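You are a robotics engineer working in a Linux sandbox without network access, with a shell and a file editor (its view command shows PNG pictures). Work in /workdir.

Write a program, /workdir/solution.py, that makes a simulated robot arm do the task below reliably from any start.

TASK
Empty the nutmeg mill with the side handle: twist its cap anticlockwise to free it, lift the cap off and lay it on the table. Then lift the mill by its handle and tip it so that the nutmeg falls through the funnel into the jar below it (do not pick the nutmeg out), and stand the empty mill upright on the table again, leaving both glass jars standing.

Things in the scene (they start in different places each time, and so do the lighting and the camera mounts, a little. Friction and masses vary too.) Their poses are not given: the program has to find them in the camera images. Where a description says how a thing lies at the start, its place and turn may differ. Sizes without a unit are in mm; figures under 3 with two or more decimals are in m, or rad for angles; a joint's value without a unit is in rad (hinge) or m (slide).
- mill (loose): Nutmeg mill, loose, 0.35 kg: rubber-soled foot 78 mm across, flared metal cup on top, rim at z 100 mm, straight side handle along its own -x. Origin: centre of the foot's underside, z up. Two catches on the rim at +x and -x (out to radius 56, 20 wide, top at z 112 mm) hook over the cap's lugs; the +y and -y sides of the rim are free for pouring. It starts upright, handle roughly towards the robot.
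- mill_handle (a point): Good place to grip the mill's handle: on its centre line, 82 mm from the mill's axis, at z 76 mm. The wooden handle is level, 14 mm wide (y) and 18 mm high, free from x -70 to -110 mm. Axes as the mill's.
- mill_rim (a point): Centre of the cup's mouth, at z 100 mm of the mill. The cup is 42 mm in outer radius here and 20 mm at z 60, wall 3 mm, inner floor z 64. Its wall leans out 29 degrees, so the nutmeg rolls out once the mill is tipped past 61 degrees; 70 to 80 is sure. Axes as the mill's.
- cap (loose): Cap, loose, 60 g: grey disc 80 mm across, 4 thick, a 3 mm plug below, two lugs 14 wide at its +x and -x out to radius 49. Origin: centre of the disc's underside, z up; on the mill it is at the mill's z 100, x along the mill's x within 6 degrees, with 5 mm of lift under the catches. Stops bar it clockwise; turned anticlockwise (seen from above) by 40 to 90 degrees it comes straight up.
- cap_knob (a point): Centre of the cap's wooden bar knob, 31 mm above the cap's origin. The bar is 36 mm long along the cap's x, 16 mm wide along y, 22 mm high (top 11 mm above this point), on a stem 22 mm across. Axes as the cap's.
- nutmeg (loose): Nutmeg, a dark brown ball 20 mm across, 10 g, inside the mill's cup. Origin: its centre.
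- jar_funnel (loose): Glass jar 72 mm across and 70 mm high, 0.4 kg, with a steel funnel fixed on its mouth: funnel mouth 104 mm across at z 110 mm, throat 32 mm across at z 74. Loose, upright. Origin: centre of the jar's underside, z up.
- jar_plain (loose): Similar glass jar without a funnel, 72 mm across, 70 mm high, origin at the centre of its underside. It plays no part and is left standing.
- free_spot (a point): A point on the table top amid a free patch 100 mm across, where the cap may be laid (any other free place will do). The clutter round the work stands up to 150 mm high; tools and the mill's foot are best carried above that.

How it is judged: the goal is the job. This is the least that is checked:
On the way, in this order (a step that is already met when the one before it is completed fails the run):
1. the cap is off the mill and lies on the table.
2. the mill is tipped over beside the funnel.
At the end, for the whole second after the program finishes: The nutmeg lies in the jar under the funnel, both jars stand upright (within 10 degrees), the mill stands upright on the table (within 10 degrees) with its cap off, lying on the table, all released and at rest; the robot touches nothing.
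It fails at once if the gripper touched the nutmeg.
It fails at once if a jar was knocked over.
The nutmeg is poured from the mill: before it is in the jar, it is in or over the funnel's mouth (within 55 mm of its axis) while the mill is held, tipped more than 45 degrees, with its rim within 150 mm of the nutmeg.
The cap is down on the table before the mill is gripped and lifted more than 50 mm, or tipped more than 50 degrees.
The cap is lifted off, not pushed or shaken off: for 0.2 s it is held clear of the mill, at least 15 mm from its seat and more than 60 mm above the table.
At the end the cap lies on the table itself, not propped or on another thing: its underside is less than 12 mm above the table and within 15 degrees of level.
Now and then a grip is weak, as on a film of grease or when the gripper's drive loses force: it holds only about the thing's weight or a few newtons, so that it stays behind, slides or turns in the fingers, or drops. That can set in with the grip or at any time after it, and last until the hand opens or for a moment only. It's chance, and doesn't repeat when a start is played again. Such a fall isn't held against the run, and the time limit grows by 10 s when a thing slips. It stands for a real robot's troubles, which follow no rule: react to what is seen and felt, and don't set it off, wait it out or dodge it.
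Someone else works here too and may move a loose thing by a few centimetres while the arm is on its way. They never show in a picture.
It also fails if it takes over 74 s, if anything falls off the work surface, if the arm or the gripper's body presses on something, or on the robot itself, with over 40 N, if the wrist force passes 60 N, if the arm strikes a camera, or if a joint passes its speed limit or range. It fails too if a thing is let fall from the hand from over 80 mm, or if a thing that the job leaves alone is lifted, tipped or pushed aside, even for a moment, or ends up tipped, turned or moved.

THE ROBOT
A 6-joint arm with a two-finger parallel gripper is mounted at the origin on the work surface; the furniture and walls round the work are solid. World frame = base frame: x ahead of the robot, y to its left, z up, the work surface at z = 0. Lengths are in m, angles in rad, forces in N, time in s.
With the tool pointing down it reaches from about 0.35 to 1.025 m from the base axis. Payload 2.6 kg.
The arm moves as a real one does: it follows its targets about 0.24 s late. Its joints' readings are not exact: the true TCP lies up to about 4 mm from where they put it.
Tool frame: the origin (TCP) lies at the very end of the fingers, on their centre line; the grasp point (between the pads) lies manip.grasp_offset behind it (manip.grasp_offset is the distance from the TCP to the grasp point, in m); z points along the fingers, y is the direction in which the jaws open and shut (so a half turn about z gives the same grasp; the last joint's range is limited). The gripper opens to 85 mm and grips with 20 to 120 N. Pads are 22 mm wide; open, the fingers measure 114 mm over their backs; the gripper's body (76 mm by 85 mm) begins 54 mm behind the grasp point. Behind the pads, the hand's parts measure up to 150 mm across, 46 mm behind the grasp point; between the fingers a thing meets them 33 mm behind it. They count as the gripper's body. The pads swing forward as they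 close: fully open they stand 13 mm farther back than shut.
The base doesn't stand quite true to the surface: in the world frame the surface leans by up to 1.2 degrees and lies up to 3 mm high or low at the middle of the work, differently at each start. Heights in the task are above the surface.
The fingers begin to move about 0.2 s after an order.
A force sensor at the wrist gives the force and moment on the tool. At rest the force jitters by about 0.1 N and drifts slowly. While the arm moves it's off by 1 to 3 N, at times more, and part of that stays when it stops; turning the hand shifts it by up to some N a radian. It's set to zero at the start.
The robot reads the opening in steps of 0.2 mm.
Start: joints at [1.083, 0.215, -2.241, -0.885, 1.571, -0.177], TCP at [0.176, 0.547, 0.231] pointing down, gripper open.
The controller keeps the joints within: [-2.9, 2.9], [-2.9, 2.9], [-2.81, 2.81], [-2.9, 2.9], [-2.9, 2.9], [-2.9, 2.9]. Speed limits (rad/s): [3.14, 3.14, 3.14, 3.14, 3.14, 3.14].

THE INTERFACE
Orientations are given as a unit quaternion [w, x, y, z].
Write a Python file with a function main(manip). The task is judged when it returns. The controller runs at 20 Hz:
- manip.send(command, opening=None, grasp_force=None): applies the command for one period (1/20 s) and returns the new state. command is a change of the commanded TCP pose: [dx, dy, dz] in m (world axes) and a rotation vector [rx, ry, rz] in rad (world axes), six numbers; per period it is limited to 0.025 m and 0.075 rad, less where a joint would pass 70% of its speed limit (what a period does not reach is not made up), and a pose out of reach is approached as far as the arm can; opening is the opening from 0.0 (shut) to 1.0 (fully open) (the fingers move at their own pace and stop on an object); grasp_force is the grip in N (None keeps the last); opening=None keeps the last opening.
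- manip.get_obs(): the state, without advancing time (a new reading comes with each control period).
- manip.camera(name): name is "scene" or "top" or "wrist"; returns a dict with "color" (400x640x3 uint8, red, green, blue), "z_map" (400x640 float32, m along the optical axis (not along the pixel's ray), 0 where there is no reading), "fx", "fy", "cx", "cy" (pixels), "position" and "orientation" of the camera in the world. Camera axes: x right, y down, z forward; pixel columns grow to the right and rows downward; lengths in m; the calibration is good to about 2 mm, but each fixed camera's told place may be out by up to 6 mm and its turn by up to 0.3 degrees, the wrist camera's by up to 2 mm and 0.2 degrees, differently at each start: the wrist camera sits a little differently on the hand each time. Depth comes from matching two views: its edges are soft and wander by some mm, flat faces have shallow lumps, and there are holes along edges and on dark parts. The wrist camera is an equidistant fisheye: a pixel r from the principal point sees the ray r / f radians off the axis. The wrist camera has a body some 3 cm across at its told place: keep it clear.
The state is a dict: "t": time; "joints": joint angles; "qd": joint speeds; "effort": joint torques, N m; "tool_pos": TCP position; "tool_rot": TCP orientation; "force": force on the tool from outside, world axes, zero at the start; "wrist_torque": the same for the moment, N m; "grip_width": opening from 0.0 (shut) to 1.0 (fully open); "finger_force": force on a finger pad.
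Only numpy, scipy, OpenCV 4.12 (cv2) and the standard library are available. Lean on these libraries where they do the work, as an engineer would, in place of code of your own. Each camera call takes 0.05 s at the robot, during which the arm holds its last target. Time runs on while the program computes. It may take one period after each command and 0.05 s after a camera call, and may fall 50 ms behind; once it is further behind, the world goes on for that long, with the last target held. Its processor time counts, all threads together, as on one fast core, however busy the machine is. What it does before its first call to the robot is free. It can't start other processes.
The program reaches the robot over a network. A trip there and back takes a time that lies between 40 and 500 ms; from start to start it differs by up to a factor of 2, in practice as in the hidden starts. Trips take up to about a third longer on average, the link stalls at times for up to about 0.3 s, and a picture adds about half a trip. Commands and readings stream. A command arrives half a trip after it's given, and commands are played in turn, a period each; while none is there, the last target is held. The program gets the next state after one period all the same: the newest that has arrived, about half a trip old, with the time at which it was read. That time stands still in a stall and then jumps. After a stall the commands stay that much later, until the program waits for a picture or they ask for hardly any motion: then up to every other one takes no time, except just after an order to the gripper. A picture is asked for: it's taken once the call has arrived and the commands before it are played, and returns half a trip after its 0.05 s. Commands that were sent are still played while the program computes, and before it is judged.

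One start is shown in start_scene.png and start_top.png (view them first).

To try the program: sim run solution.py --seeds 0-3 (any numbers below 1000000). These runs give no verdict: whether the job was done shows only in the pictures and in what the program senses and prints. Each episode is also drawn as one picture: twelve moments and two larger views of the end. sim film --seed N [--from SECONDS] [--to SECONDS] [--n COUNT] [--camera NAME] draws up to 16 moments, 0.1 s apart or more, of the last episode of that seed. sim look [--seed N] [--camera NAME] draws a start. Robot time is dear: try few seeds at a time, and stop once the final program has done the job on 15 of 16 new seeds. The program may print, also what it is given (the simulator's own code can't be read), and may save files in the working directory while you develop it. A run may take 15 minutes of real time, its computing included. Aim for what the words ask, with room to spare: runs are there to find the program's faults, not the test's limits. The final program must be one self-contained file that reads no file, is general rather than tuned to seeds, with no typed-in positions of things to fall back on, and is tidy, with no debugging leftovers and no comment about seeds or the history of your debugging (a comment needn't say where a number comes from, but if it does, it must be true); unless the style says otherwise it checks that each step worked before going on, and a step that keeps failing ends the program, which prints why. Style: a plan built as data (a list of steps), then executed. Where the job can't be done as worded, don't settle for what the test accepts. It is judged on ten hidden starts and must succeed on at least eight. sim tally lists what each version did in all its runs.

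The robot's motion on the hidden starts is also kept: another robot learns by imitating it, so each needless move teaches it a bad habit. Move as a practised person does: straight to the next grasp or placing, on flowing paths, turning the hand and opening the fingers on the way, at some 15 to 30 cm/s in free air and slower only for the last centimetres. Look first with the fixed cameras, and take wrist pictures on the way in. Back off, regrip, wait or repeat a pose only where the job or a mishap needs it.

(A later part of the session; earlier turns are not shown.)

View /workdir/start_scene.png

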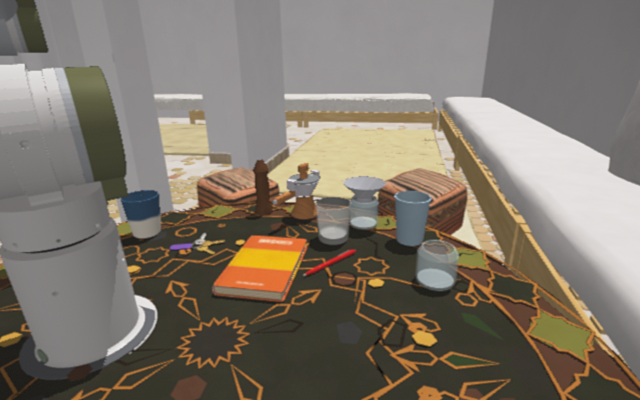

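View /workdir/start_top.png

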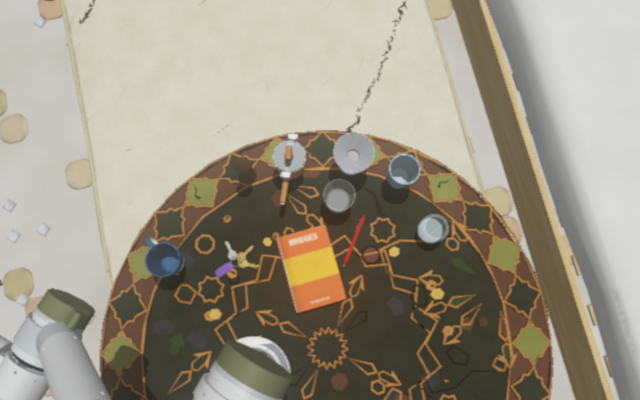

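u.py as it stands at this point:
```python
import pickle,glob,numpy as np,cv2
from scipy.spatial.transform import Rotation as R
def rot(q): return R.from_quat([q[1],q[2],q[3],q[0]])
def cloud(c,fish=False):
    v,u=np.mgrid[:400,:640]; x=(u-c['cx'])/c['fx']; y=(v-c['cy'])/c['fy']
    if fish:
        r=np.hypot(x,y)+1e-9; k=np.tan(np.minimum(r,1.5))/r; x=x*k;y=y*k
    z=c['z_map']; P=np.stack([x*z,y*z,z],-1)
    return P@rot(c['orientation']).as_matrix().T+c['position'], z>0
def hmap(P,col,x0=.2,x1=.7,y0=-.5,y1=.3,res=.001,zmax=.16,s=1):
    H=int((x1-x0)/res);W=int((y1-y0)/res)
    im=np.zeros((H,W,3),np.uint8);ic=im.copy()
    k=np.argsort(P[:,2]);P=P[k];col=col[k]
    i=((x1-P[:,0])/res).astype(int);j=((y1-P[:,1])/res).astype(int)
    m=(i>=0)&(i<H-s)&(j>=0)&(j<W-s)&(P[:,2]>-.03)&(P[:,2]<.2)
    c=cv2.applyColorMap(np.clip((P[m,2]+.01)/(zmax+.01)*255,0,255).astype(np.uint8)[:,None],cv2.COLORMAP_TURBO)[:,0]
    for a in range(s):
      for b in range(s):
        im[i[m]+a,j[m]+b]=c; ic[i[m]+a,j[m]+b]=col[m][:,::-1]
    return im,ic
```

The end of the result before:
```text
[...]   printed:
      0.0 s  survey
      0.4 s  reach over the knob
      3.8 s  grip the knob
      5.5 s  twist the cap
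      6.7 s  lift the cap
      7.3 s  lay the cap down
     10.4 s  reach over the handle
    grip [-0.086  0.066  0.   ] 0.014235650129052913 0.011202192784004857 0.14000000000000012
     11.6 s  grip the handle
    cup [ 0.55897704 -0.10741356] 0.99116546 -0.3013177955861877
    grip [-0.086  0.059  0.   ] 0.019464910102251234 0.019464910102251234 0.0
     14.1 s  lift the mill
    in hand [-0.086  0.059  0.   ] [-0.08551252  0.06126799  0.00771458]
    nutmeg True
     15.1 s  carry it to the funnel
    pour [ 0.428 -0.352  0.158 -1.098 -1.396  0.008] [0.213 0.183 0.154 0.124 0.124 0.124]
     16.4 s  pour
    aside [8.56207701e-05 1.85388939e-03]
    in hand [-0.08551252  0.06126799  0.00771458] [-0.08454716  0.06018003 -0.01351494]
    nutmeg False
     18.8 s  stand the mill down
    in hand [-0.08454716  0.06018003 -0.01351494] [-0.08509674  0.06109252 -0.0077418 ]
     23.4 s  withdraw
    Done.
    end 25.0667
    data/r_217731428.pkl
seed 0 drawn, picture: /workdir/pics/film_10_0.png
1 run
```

```bash
cd /workdir; cat > show.py <<'E'
from u import *
import sys
log,pics=pickle.load(open(sys.argv[1],'rb'))
ims=[]
for n,c,o in pics[3:]:
    im=c['color'][...,::-1].copy();cv2.putText(im,'%s %.1f'%(n,o['t']),(5,20),0,.7,(0,255,255),2);ims.append(cv2.resize(im,(533,333)))
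while len(ims)%3:ims.append(ims[0]*0)
cv2.imwrite('a.png',np.vstack([np.hstack(ims[i:i+3]) for i in range(0,len(ims),3)]))
if len(sys.argv)>2:
  for c,op,o in log[::int(sys.argv[4])]:
    if float(sys.argv[2])<=o['t']<=float(sys.argv[3]):
        T=rot(o['tool_rot']).inv();print('%.2f'%o['t'],(o['tool_pos']*1e3).round(1),'F',o['force'].round(1),'Tq',T.apply(o['wrist_torque']).round(2),'gap %.1f'%(o['grip_width']*85),'ff %.1f'%o['finger_force'],op)
E
python3 show.py data/r_217731428.pkl 4.5 25 3; sim film --seed 0 --from 15.5 --to 20 --n 12 --camera scene
```

View /workdir/pics/film_10_0.png

View /workdir/a.png

```text
4.62 [ 561.9 -109.1  176. ] F [ 0.3 -0.9 -0. ] Tq [-0.04  0.03  0.  ] gap 37.5 ff 0.0 0.44
4.77 [ 562.9 -109.8  159.6] F [-0.3 -1.5 -0.5] Tq [-0.06  0.02  0.  ] gap 37.5 ff 0.0 0.44
4.93 [ 562.6 -109.8  144.1] F [ 0.8 -0.  -0.6] Tq [-0.04  0.02 -0.  ] gap 37.5 ff 0.0 0.0
5.08 [ 561.6 -109.4  136. ] F [ 0.5 -1.1 -0.9] Tq [-0.04  0.04  0.01] gap 37.5 ff 0.0 0.0
5.23 [ 561.2 -109.5  132.3] F [ 0.3 -1.  -0.2] Tq [-0.05  0.02  0.01] gap 30.3 ff 0.0 0.0
5.38 [ 561.4 -109.7  131.7] F [ 0.4 -0.8  0.2] Tq [-0.07  0.04  0.01] gap 15.3 ff 26.9 0.0
5.52 [ 561.5 -109.7  131.6] F [-1.3 -0.3  5.4] Tq [-0.   -0.36  0.02] gap 15.3 ff 27.6 0.0
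5.67 [ 561.6 -109.8  131.6] F [-1.5 -0.1  6.6] Tq [ 0.   -0.41  0.  ] gap 15.3 ff 27.8 0.0
5.83 [ 561.7 -109.8  131.6] F [ 0.2 -0.5  5.3] Tq [-0.01 -0.06  0.06] gap 15.3 ff 27.8 0.0
5.98 [ 561.7 -109.8  131.6] F [ 0.5 -0.   5.8] Tq [-0.02 -0.08  0.06] gap 15.3 ff 27.8 0.0
6.12 [ 561.7 -109.9  131.6] F [-0.  -0.2  5.2] Tq [-0.06 -0.1   0.07] gap 15.3 ff 27.8 0.0
6.27 [ 561.7 -109.9  131.6] F [-0.9 -0.7  5.1] Tq [-0.09 -0.14  0.07] gap 15.3 ff 27.8 0.0
6.43 [ 561.7 -110.   131.6] F [-0.7 -0.5  5. ] Tq [-0.11 -0.17  0.07] gap 15.3 ff 27.8 0.0
6.58 [ 561.7 -110.   131.6] F [-0.9 -0.7  5.1] Tq [-0.11 -0.21  0.06] gap 15.3 ff 27.8 0.0
6.73 [ 561.7 -110.   131.6] F [-0.5 -0.6  5.1] Tq [-0.13 -0.23  0.06] gap 15.3 ff 27.8 0.0
6.87 [ 561.7 -110.   131.6] F [-0.8 -0.2  5.2] Tq [-0.1  -0.24  0.06] gap 15.3 ff 27.8 0.0
7.03 [ 561.7 -110.   131.6] F [-0.5 -0.6  4.8] Tq [-0.14 -0.18  0.05] gap 15.3 ff 27.8 0.0
7.17 [ 561.1 -109.8  131.7] F [ 1.1 -0.6  2.7] Tq [-0.38  0.02 -0.01] gap 15.3 ff 27.3 0.0
7.33 [ 557.9 -108.4  136.3] F [ 0.6 -0.3 -1.6] Tq [-0.07 -0.02 -0.  ] gap 15.3 ff 26.8 0.0
7.48 [ 558.9 -108.8  151.2] F [ 0.4  0.1 -1.2] Tq [-0.06 -0.01  0.  ] gap 15.3 ff 26.8 0.0
7.62 [ 559.  -108.9  166.5] F [ 0.2 -0.2 -1.7] Tq [-0.06 -0.01  0.01] gap 15.3 ff 26.8 0.0
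7.78 [558.1 -98.3 183.1] F [ 1.2 -0.2 -0.9] Tq [-0.11 -0.   -0.01] gap 15.3 ff 26.8 0.0
7.93 [551.1 -72.7 193.7] F [-0.1  1.  -0.7] Tq [-0.04 -0.03  0.01] gap 15.3 ff 26.8 0.0
8.08 [542.2 -42.8 202.6] F [ 0.3  0.4 -0.7] Tq [-0.03 -0.01  0.01] gap 15.3 ff 26.8 0.0
8.23 [533.7 -12.4 210.3] F [-0.1 -0.4  0.1] Tq [-0.04 -0.03 -0.01] gap 15.3 ff 26.8 0.0
8.38 [524.3  16.4 209.8] F [-0.6 -0.8 -0.4] Tq [ 0.01 -0.03  0.  ] gap 15.3 ff 26.8 0.0
8.52 [518.8  40.8 203.2] F [0.  1.2 1.3] Tq [-0.    0.05  0.  ] gap 15.3 ff 26.8 0.0
8.88 [507.6  73.3 144. ] F [-0.4  0.2 -3. ] Tq [ 0.01 -0.02  0.  ] gap 15.3 ff 26.8 0.0
9.03 [508.   78.7 132.4] F [ 0.2 -1.1  1. ] Tq [-0.05 -0.02  0.  ] gap 15.3 ff 26.8 0.0
9.16 [506.8  83.5 116.1] F [ 0.5  0.2 -0.6] Tq [-0.01  0.    0.  ] gap 15.3 ff 26.8 0.0
9.32 [505.5  87.6  92.8] F [ 0.5  0.2 -1. ] Tq [-0.01 -0.02 -0.  ] gap 15.3 ff 26.8 0.0
9.45 [505.2  88.9  77.4] F [ 0.3 -0.1 -0.4] Tq [-0.03 -0.   -0.  ] gap 15.3 ff 26.8 0.0
9.62 [503.1  89.5  59.6] F [ 1.  -0.3 -1.2] Tq [-0.04 -0.02  0.01] gap 15.3 ff 26.8 0.0
9.78 [501.9  89.8  49.4] F [ 0.  -0.3 -1. ] Tq [-0.03 -0.03 -0.  ] gap 15.3 ff 26.8 0.34
9.93 [501.9  89.8  41.9] F [-0.2 -0.2 -0.8] Tq [-0.04 -0.02 -0.  ] gap 15.3 ff 26.8 0.34
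10.08 [502.2  89.8  38.7] F [-0.   0.1 -0.6] Tq [-0.02 -0.01 -0.01] gap 16.7 ff 0.0 0.34
10.23 [502.5  89.8  38. ] F [ 0.1 -0.  -0.2] Tq [-0.03 -0.    0.  ] gap 28.9 ff 0.0 0.34
10.38 [502.5  89.8  37.7] F [ 0.2 -0.2 -0.2] Tq [-0.03 -0.01  0.  ] gap 28.9 ff 0.0 0.34
10.53 [502.3  89.7  38.2] F [ 0.  -0.3 -1.3] Tq [-0.02 -0.04 -0.  ] gap 28.9 ff 0.0 0.34
10.68 [504.5  89.7  51.4] F [ 0.8 -0.6  0.1] Tq [-0.05  0.01  0.  ] gap 28.9 ff 0.0 0.34
10.83 [504.8  86.1  77.8] F [-0.  0. -1.] Tq [0.   0.02 0.01] gap 28.9 ff 0.0 0.34
10.97 [503.9  72.3 105.8] F [ 0.4 -0.3 -0.3] Tq [-0.02  0.01  0.  ] gap 28.9 ff 0.0 0.34
11.13 [501.6  49.7 138.2] F [ 0.1 -0.6  0.5] Tq [-0.05  0.01  0.  ] gap 28.9 ff 0.0 0.34
11.28 [496.3  26.4 163.5] F [-0.3 -0.3  0.5] Tq [-0.04 -0.   -0.  ] gap 28.9 ff 0.0 0.34
11.43 [492.6   2.5 177.4] F [ 0.6 -1.1 -1.2] Tq [-0.04  0.01  0.01] gap 28.9 ff 0.0 0.34
11.58 [490.3 -21.8 182.6] F [-0.2 -0.1 -0.2] Tq [-0.04  0.01  0.  ] gap 28.9 ff 0.0 0.34
11.97 [485.6 -65.9 169.7] F [ 0.5 -1.1 -0.8] Tq [-0.07  0.04  0.01] gap 28.9 ff 0.0 0.34
12.11 [484.5 -70.3 165.7] F [ 0.5 -0.8 -0. ] Tq [-0.04  0.03  0.01] gap 28.9 ff 0.0 0.34
12.26 [483.5 -73.7 159.4] F [-0.   0.3  0.1] Tq [-0.04  0.02 -0.01] gap 28.9 ff 0.0 0.34
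12.40 [481.3 -77.5 148. ] F [-0.4 -0.5 -1.1] Tq [-0.05  0.02  0.01] gap 28.9 ff 0.0 0.34
12.56 [479.  -80.9 136.1] F [ 0.3  0.1 -0.8] Tq [-0.04  0.03  0.  ] gap 28.9 ff 0.0 0.34
12.70 [478.1 -82.7 131.9] F [ 0.3 -0.9 -0.5] Tq [-0.05  0.04  0.01] gap 28.9 ff 0.0 0.34
12.86 [478.1 -83.4 130.9] F [ 0.5 -0.6 -0.3] Tq [-0.04  0.03  0.01] gap 28.9 ff 0.0 0.34
13.02 [478.5 -83.7 128.1] F [ 0.9 -1.3  0.1] Tq [-0.05  0.04  0.01] gap 28.9 ff 0.0 0.34
13.15 [478.4 -83.7 118.8] F [ 0.9 -0.9 -0.2] Tq [-0.04  0.02  0.01] gap 28.9 ff 0.0 0.34
13.29 [478.3 -83.7 104.4] F [ 0.5 -1.1 -0.7] Tq [-0.06  0.02  0.01] gap 28.9 ff 0.0 0.34
13.46 [477.9 -83.6  86.6] F [ 0.  -0.3  0.1] Tq [-0.05  0.02  0.01] gap 28.9 ff 0.0 0.34
13.62 [477.6 -83.4  74.2] F [ 0.2 -0.7 -1.2] Tq [-0.05  0.04  0.02] gap 28.9 ff 0.0 0.0
13.77 [477.4 -83.4  68.2] F [ 0.5 -0.7 -0.4] Tq [-0.05  0.03  0.01] gap 28.9 ff 0.0 0.0
13.91 [477.6 -83.4  66.2] F [ 0.2 -0.5 -0.1] Tq [-0.04  0.03  0.  ] gap 15.6 ff 0.0 0.0
14.07 [478.  -83.5  66.3] F [-2.1  0.4  6.3] Tq [-0.02 -0.4   0.  ] gap 11.8 ff 107.7 0.0
14.21 [478.1 -83.6  66.2] F [-2.4  0.4  7.4] Tq [-0.01 -0.42 -0.  ] gap 11.8 ff 107.7 0.0
14.34 [478.1 -83.6  66.2] F [-2.9  0.6  7.8] Tq [ 0.   -0.52 -0.  ] gap 11.8 ff 107.8 0.0
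14.52 [478.  -83.6  66.4] F [ 1.8 -0.6  0.3] Tq [-0.01  0.29 -0.01] gap 11.8 ff 107.3 0.0
14.67 [475.2 -82.5  72.6] F [-0.1 -0.4 -4.6] Tq [-0.05 -0.28  0.01] gap 11.8 ff 107.3 0.0
14.82 [475.4 -82.6  90.7] F [ 0.1 -0.5 -3.4] Tq [-0.07 -0.18  0.  ] gap 11.8 ff 107.3 0.0
15.14 [474.9 -82.2 140. ] F [-0.3 -0.7 -1.9] Tq [-0.07 -0.13  0.  ] gap 11.8 ff 107.4 0.0
15.30 [472.3 -81.5 149.5] F [-0.2 -1.  -5. ] Tq [-0.08 -0.25  0.01] gap 11.8 ff 107.3 0.0
15.44 [472.6 -82.2 167. ] F [ 0.7 -0.2 -3.3] Tq [ 0.03 -0.2  -0.01] gap 11.8 ff 107.3 0.0
15.60 [472.1 -92.8 188. ] F [ 1.2 -0.3 -2.3] Tq [ 0.1  -0.17 -0.02] gap 11.8 ff 107.3 0.0
15.72 [ 468.1 -110.8  196. ] F [ 1.5 -0.2 -2.7] Tq [ 0.12 -0.17 -0.01] gap 11.8 ff 107.3 0.0
15.90 [ 460.8 -143.4  200.7] F [ 0.8 -0.5 -4.1] Tq [ 0.19 -0.18 -0.03] gap 11.8 ff 107.3 0.0
16.05 [ 455.3 -173.5  206.2] F [ 0.5 -1.4 -2.5] Tq [ 0.29 -0.15 -0.05] gap 11.8 ff 107.3 0.0
16.20 [ 448.7 -204.4  208.3] F [-0.  -1.3 -4. ] Tq [ 0.41 -0.16 -0.06] gap 11.8 ff 107.3 0.0
16.35 [ 442.1 -235.9  210.1] F [ 0.5 -2.  -3.8] Tq [ 0.53 -0.08 -0.06] gap 11.8 ff 107.6 0.0
16.70 [ 428.  -305.2  212.5] F [ 0.1 -1.7 -4. ] Tq [ 0.73  0.04 -0.09] gap 11.8 ff 107.6 0.0
16.85 [ 424.8 -318.9  212.4] F [-0.3  0.2 -2.4] Tq [ 0.8  -0.31 -0.12] gap 11.8 ff 107.6 0.0
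16.98 [ 422.5 -334.2  211.3] F [ 0.4 -1.3 -2.3] Tq [ 0.81 -0.1  -0.1 ] gap 11.8 ff 107.6 0.0
17.14 [ 419.2 -349.4  202.9] F [ 0.8 -1.  -2.9] Tq [ 0.95  0.01 -0.12] gap 11.8 ff 107.7 0.0
17.31 [ 415.7 -356.7  188.4] F [-1.2 -1.1 -3. ] Tq [ 1.   -0.14 -0.13] gap 11.8 ff 107.7 0.0
17.45 [ 415.3 -358.   175. ] F [-0.6 -1.8 -4.1] Tq [ 1.11 -0.07 -0.14] gap 11.8 ff 107.7 0.0
17.61 [ 415.8 -357.9  159.8] F [ 0.2 -0.3 -4.1] Tq [ 1.25 -0.07 -0.17] gap 11.8 ff 107.7 0.0
17.75 [ 416.4 -357.2  149.6] F [-0.4 -0.9 -4. ] Tq [ 1.36 -0.08 -0.19] gap 11.8 ff 107.8 0.0
17.90 [ 418.  -356.7  146.9] F [ 0.2 -0.5 -4.1] Tq [ 1.4  -0.05 -0.18] gap 11.8 ff 107.8 0.0
18.06 [ 420.5 -356.3  149.2] F [-0.1 -0.8 -3.3] Tq [ 1.42 -0.04 -0.2 ] gap 11.8 ff 107.8 0.0
18.21 [ 423.1 -355.8  152.3] F [-0.8 -1.5 -3.8] Tq [ 1.44 -0.01 -0.19] gap 11.8 ff 107.8 0.0
18.36 [ 425.  -355.4  154.5] F [ 0.2 -1.3 -3.1] Tq [ 1.48  0.01 -0.18] gap 11.8 ff 109.4 0.0
18.49 [ 425.5 -355.1  155.9] F [ 0.2 -1.1 -3.2] Tq [ 1.49 -0.01 -0.2 ] gap 11.8 ff 110.5 0.0
18.86 [ 428.2 -354.6  159.6] F [-0.1 -0.9 -3.5] Tq [ 1.48 -0.   -0.2 ] gap 11.8 ff 110.5 0.0
19.01 [ 428.6 -354.5  159.8] F [ 0.1 -1.4 -3.6] Tq [ 1.48  0.03 -0.19] gap 11.8 ff 110.5 0.0
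19.16 [ 429.9 -355.3  157.9] F [ 0.8 -1.9 -3.2] Tq [ 1.5   0.15 -0.19] gap 11.8 ff 110.5 0.0
19.30 [ 429.8 -354.4  154.3] F [-0.4 -0.7 -3.6] Tq [ 1.49 -0.01 -0.2 ] gap 11.8 ff 110.4 0.0
19.46 [ 428.4 -354.7  151.3] F [-0.1 -0.9 -3.3] Tq [ 1.44 -0.01 -0.19] gap 11.8 ff 110.4 0.0
19.59 [ 426.5 -355.2  147.8] F [ 0.2 -0.4 -3.5] Tq [ 1.41 -0.04 -0.19] gap 11.8 ff 110.3 0.0
19.73 [ 424.1 -355.5  145.9] F [-0.2 -0.8 -3.9] Tq [ 1.44 -0.05 -0.19] gap 11.8 ff 110.2 0.0
19.90 [ 421.6 -356.2  156. ] F [-0.8 -1.5 -3.7] Tq [ 1.32 -0.06 -0.17] gap 11.8 ff 110.1 0.0
20.05 [ 420.6 -357.2  174.9] F [-0.2 -1.9 -4.1] Tq [ 1.14 -0.07 -0.15] gap 11.8 ff 110.1 0.0
20.21 [ 421.5 -353.5  196.1] F [-1.  -2.6 -2.2] Tq [ 0.89 -0.   -0.12] gap 11.8 ff 110.0 0.0
20.35 [ 424.4 -338.5  208.7] F [-1.  -2.5 -2.8] Tq [ 0.75 -0.03 -0.09] gap 11.8 ff 110.0 0.0
20.50 [ 429.8 -312.3  214. ] F [-0.8 -1.7 -3.1] Tq [ 0.75 -0.1  -0.09] gap 11.8 ff 110.0 0.0
20.65 [ 436.5 -282.1  214.9] F [ 0.6 -1.6 -3.4] Tq [ 0.67 -0.12 -0.07] gap 11.8 ff 109.9 0.0
20.81 [ 443.8 -249.   213.6] F [-0.8 -1.5 -2.8] Tq [ 0.53 -0.15 -0.06] gap 11.8 ff 109.9 0.0
20.95 [ 450.3 -219.2  211.6] F [-0.4 -1.5 -2.8] Tq [ 0.46 -0.16 -0.06] gap 11.8 ff 109.9 0.0
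21.09 [ 456.6 -190.2  209.5] F [ 1.1 -1.1 -3.5] Tq [ 0.34 -0.16 -0.04] gap 11.8 ff 109.9 0.0
21.45 [ 470.  -127.9  204.9] F [-0.2 -0.4 -3.5] Tq [ 0.14 -0.23 -0.03] gap 11.8 ff 109.9 0.0
21.60 [ 474. -112.  204.] F [ 0.5 -0.4 -3.5] Tq [ 0.06 -0.21 -0.  ] gap 11.8 ff 109.9 0.0
21.73 [478.1 -98.6 202.6] F [ 0.9  0.  -1.3] Tq [ 0.09 -0.13 -0.03] gap 11.8 ff 109.9 0.0
21.88 [478.9 -89.4 188.5] F [ 0.4 -0.6 -2.8] Tq [ 0.   -0.24 -0.  ] gap 11.8 ff 109.9 0.0
22.04 [479.7 -86.5 171.7] F [ 0.2 -0.4 -2.6] Tq [-0.02 -0.21  0.01] gap 11.8 ff 109.9 0.0
22.15 [479.9 -85.8 159.2] F [ 0.5 -0.5 -3.6] Tq [-0.04 -0.2   0.  ] gap 11.8 ff 109.9 0.0
22.15 [479.9 -85.8 159.2] F [ 0.5 -0.5 -3.6] Tq [-0.04 -0.2   0.  ] gap 11.8 ff 109.9 0.0
22.49 [479.3 -84.7 124.8] F [-0.3 -0.6 -3.5] Tq [-0.05 -0.24 -0.  ] gap 11.8 ff 109.9 0.0
22.63 [480.5 -84.7 115.8] F [-0.3 -1.1 -2.8] Tq [-0.05 -0.21  0.01] gap 11.8 ff 109.9 0.0
22.80 [480.3 -84.5  99. ] F [ 0.4 -0.1 -3.5] Tq [-0.02 -0.21  0.01] gap 11.8 ff 109.9 0.0
22.95 [480.  -84.2  85.6] F [-0.1 -0.4 -3.3] Tq [-0.04 -0.21  0.  ] gap 11.8 ff 109.9 0.34
23.09 [479.5 -83.9  76.5] F [ 0.1 -0.9 -3.3] Tq [-0.05 -0.2   0.01] gap 11.8 ff 109.9 0.34
23.24 [478.8 -83.4  70.9] F [-0.1 -0.3 -3.2] Tq [-0.01 -0.23 -0.  ] gap 11.8 ff 109.9 0.34
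23.38 [478.9 -83.3  69.4] F [-0.  -0.3 -0.2] Tq [-0.03 -0.01 -0.  ] gap 16.5 ff 0.0 0.34
23.53 [479.1 -83.4  69.1] F [ 0.3 -0.3 -0.4] Tq [-0.03  0.03  0.  ] gap 28.9 ff 0.0 0.34
23.70 [478.7 -83.2  68.6] F [-0.1 -0.8  0. ] Tq [-0.06  0.02  0.  ] gap 28.9 ff 0.0 0.34
23.81 [478.5 -83.1  68.4] F [ 0.2 -0.9 -0.4] Tq [-0.06  0.02  0.  ] gap 28.9 ff 0.0 0.34
24.00 [476.9 -82.6  70.8] F [-0.1 -0.9 -1.8] Tq [-0.05  0.01  0.01] gap 28.9 ff 0.0 0.34
24.06 [477.  -82.5  76.6] F [-0.  -0.4 -2.1] Tq [-0.05  0.03  0.01] gap 28.9 ff 0.0 0.34
24.29 [475.1 -81.6 115.4] F [ 0.3 -0.7 -0.9] Tq [-0.05 -0.01  0.  ] gap 28.9 ff 0.0 0.34
24.44 [476.7 -82.3 145. ] F [-0.2 -1.3  1.1] Tq [-0.04  0.05  0.02] gap 28.9 ff 0.0 0.34
24.58 [476.1 -82.1 162.6] F [ 0.5 -0.6  1.1] Tq [-0.04  0.03  0.01] gap 28.9 ff 0.0 0.34
24.74 [476.  -82.1 171.8] F [-0.6 -0.9 -0.2] Tq [-0.04  0.01  0.  ] gap 28.9 ff 0.0 0.34
24.89 [477.3 -82.6 175.3] F [ 0.1 -0.5 -0.5] Tq [-0.06  0.02  0.  ] gap 28.9 ff 0.0 0.34
picture: /workdir/pics/part_0_0.png
```

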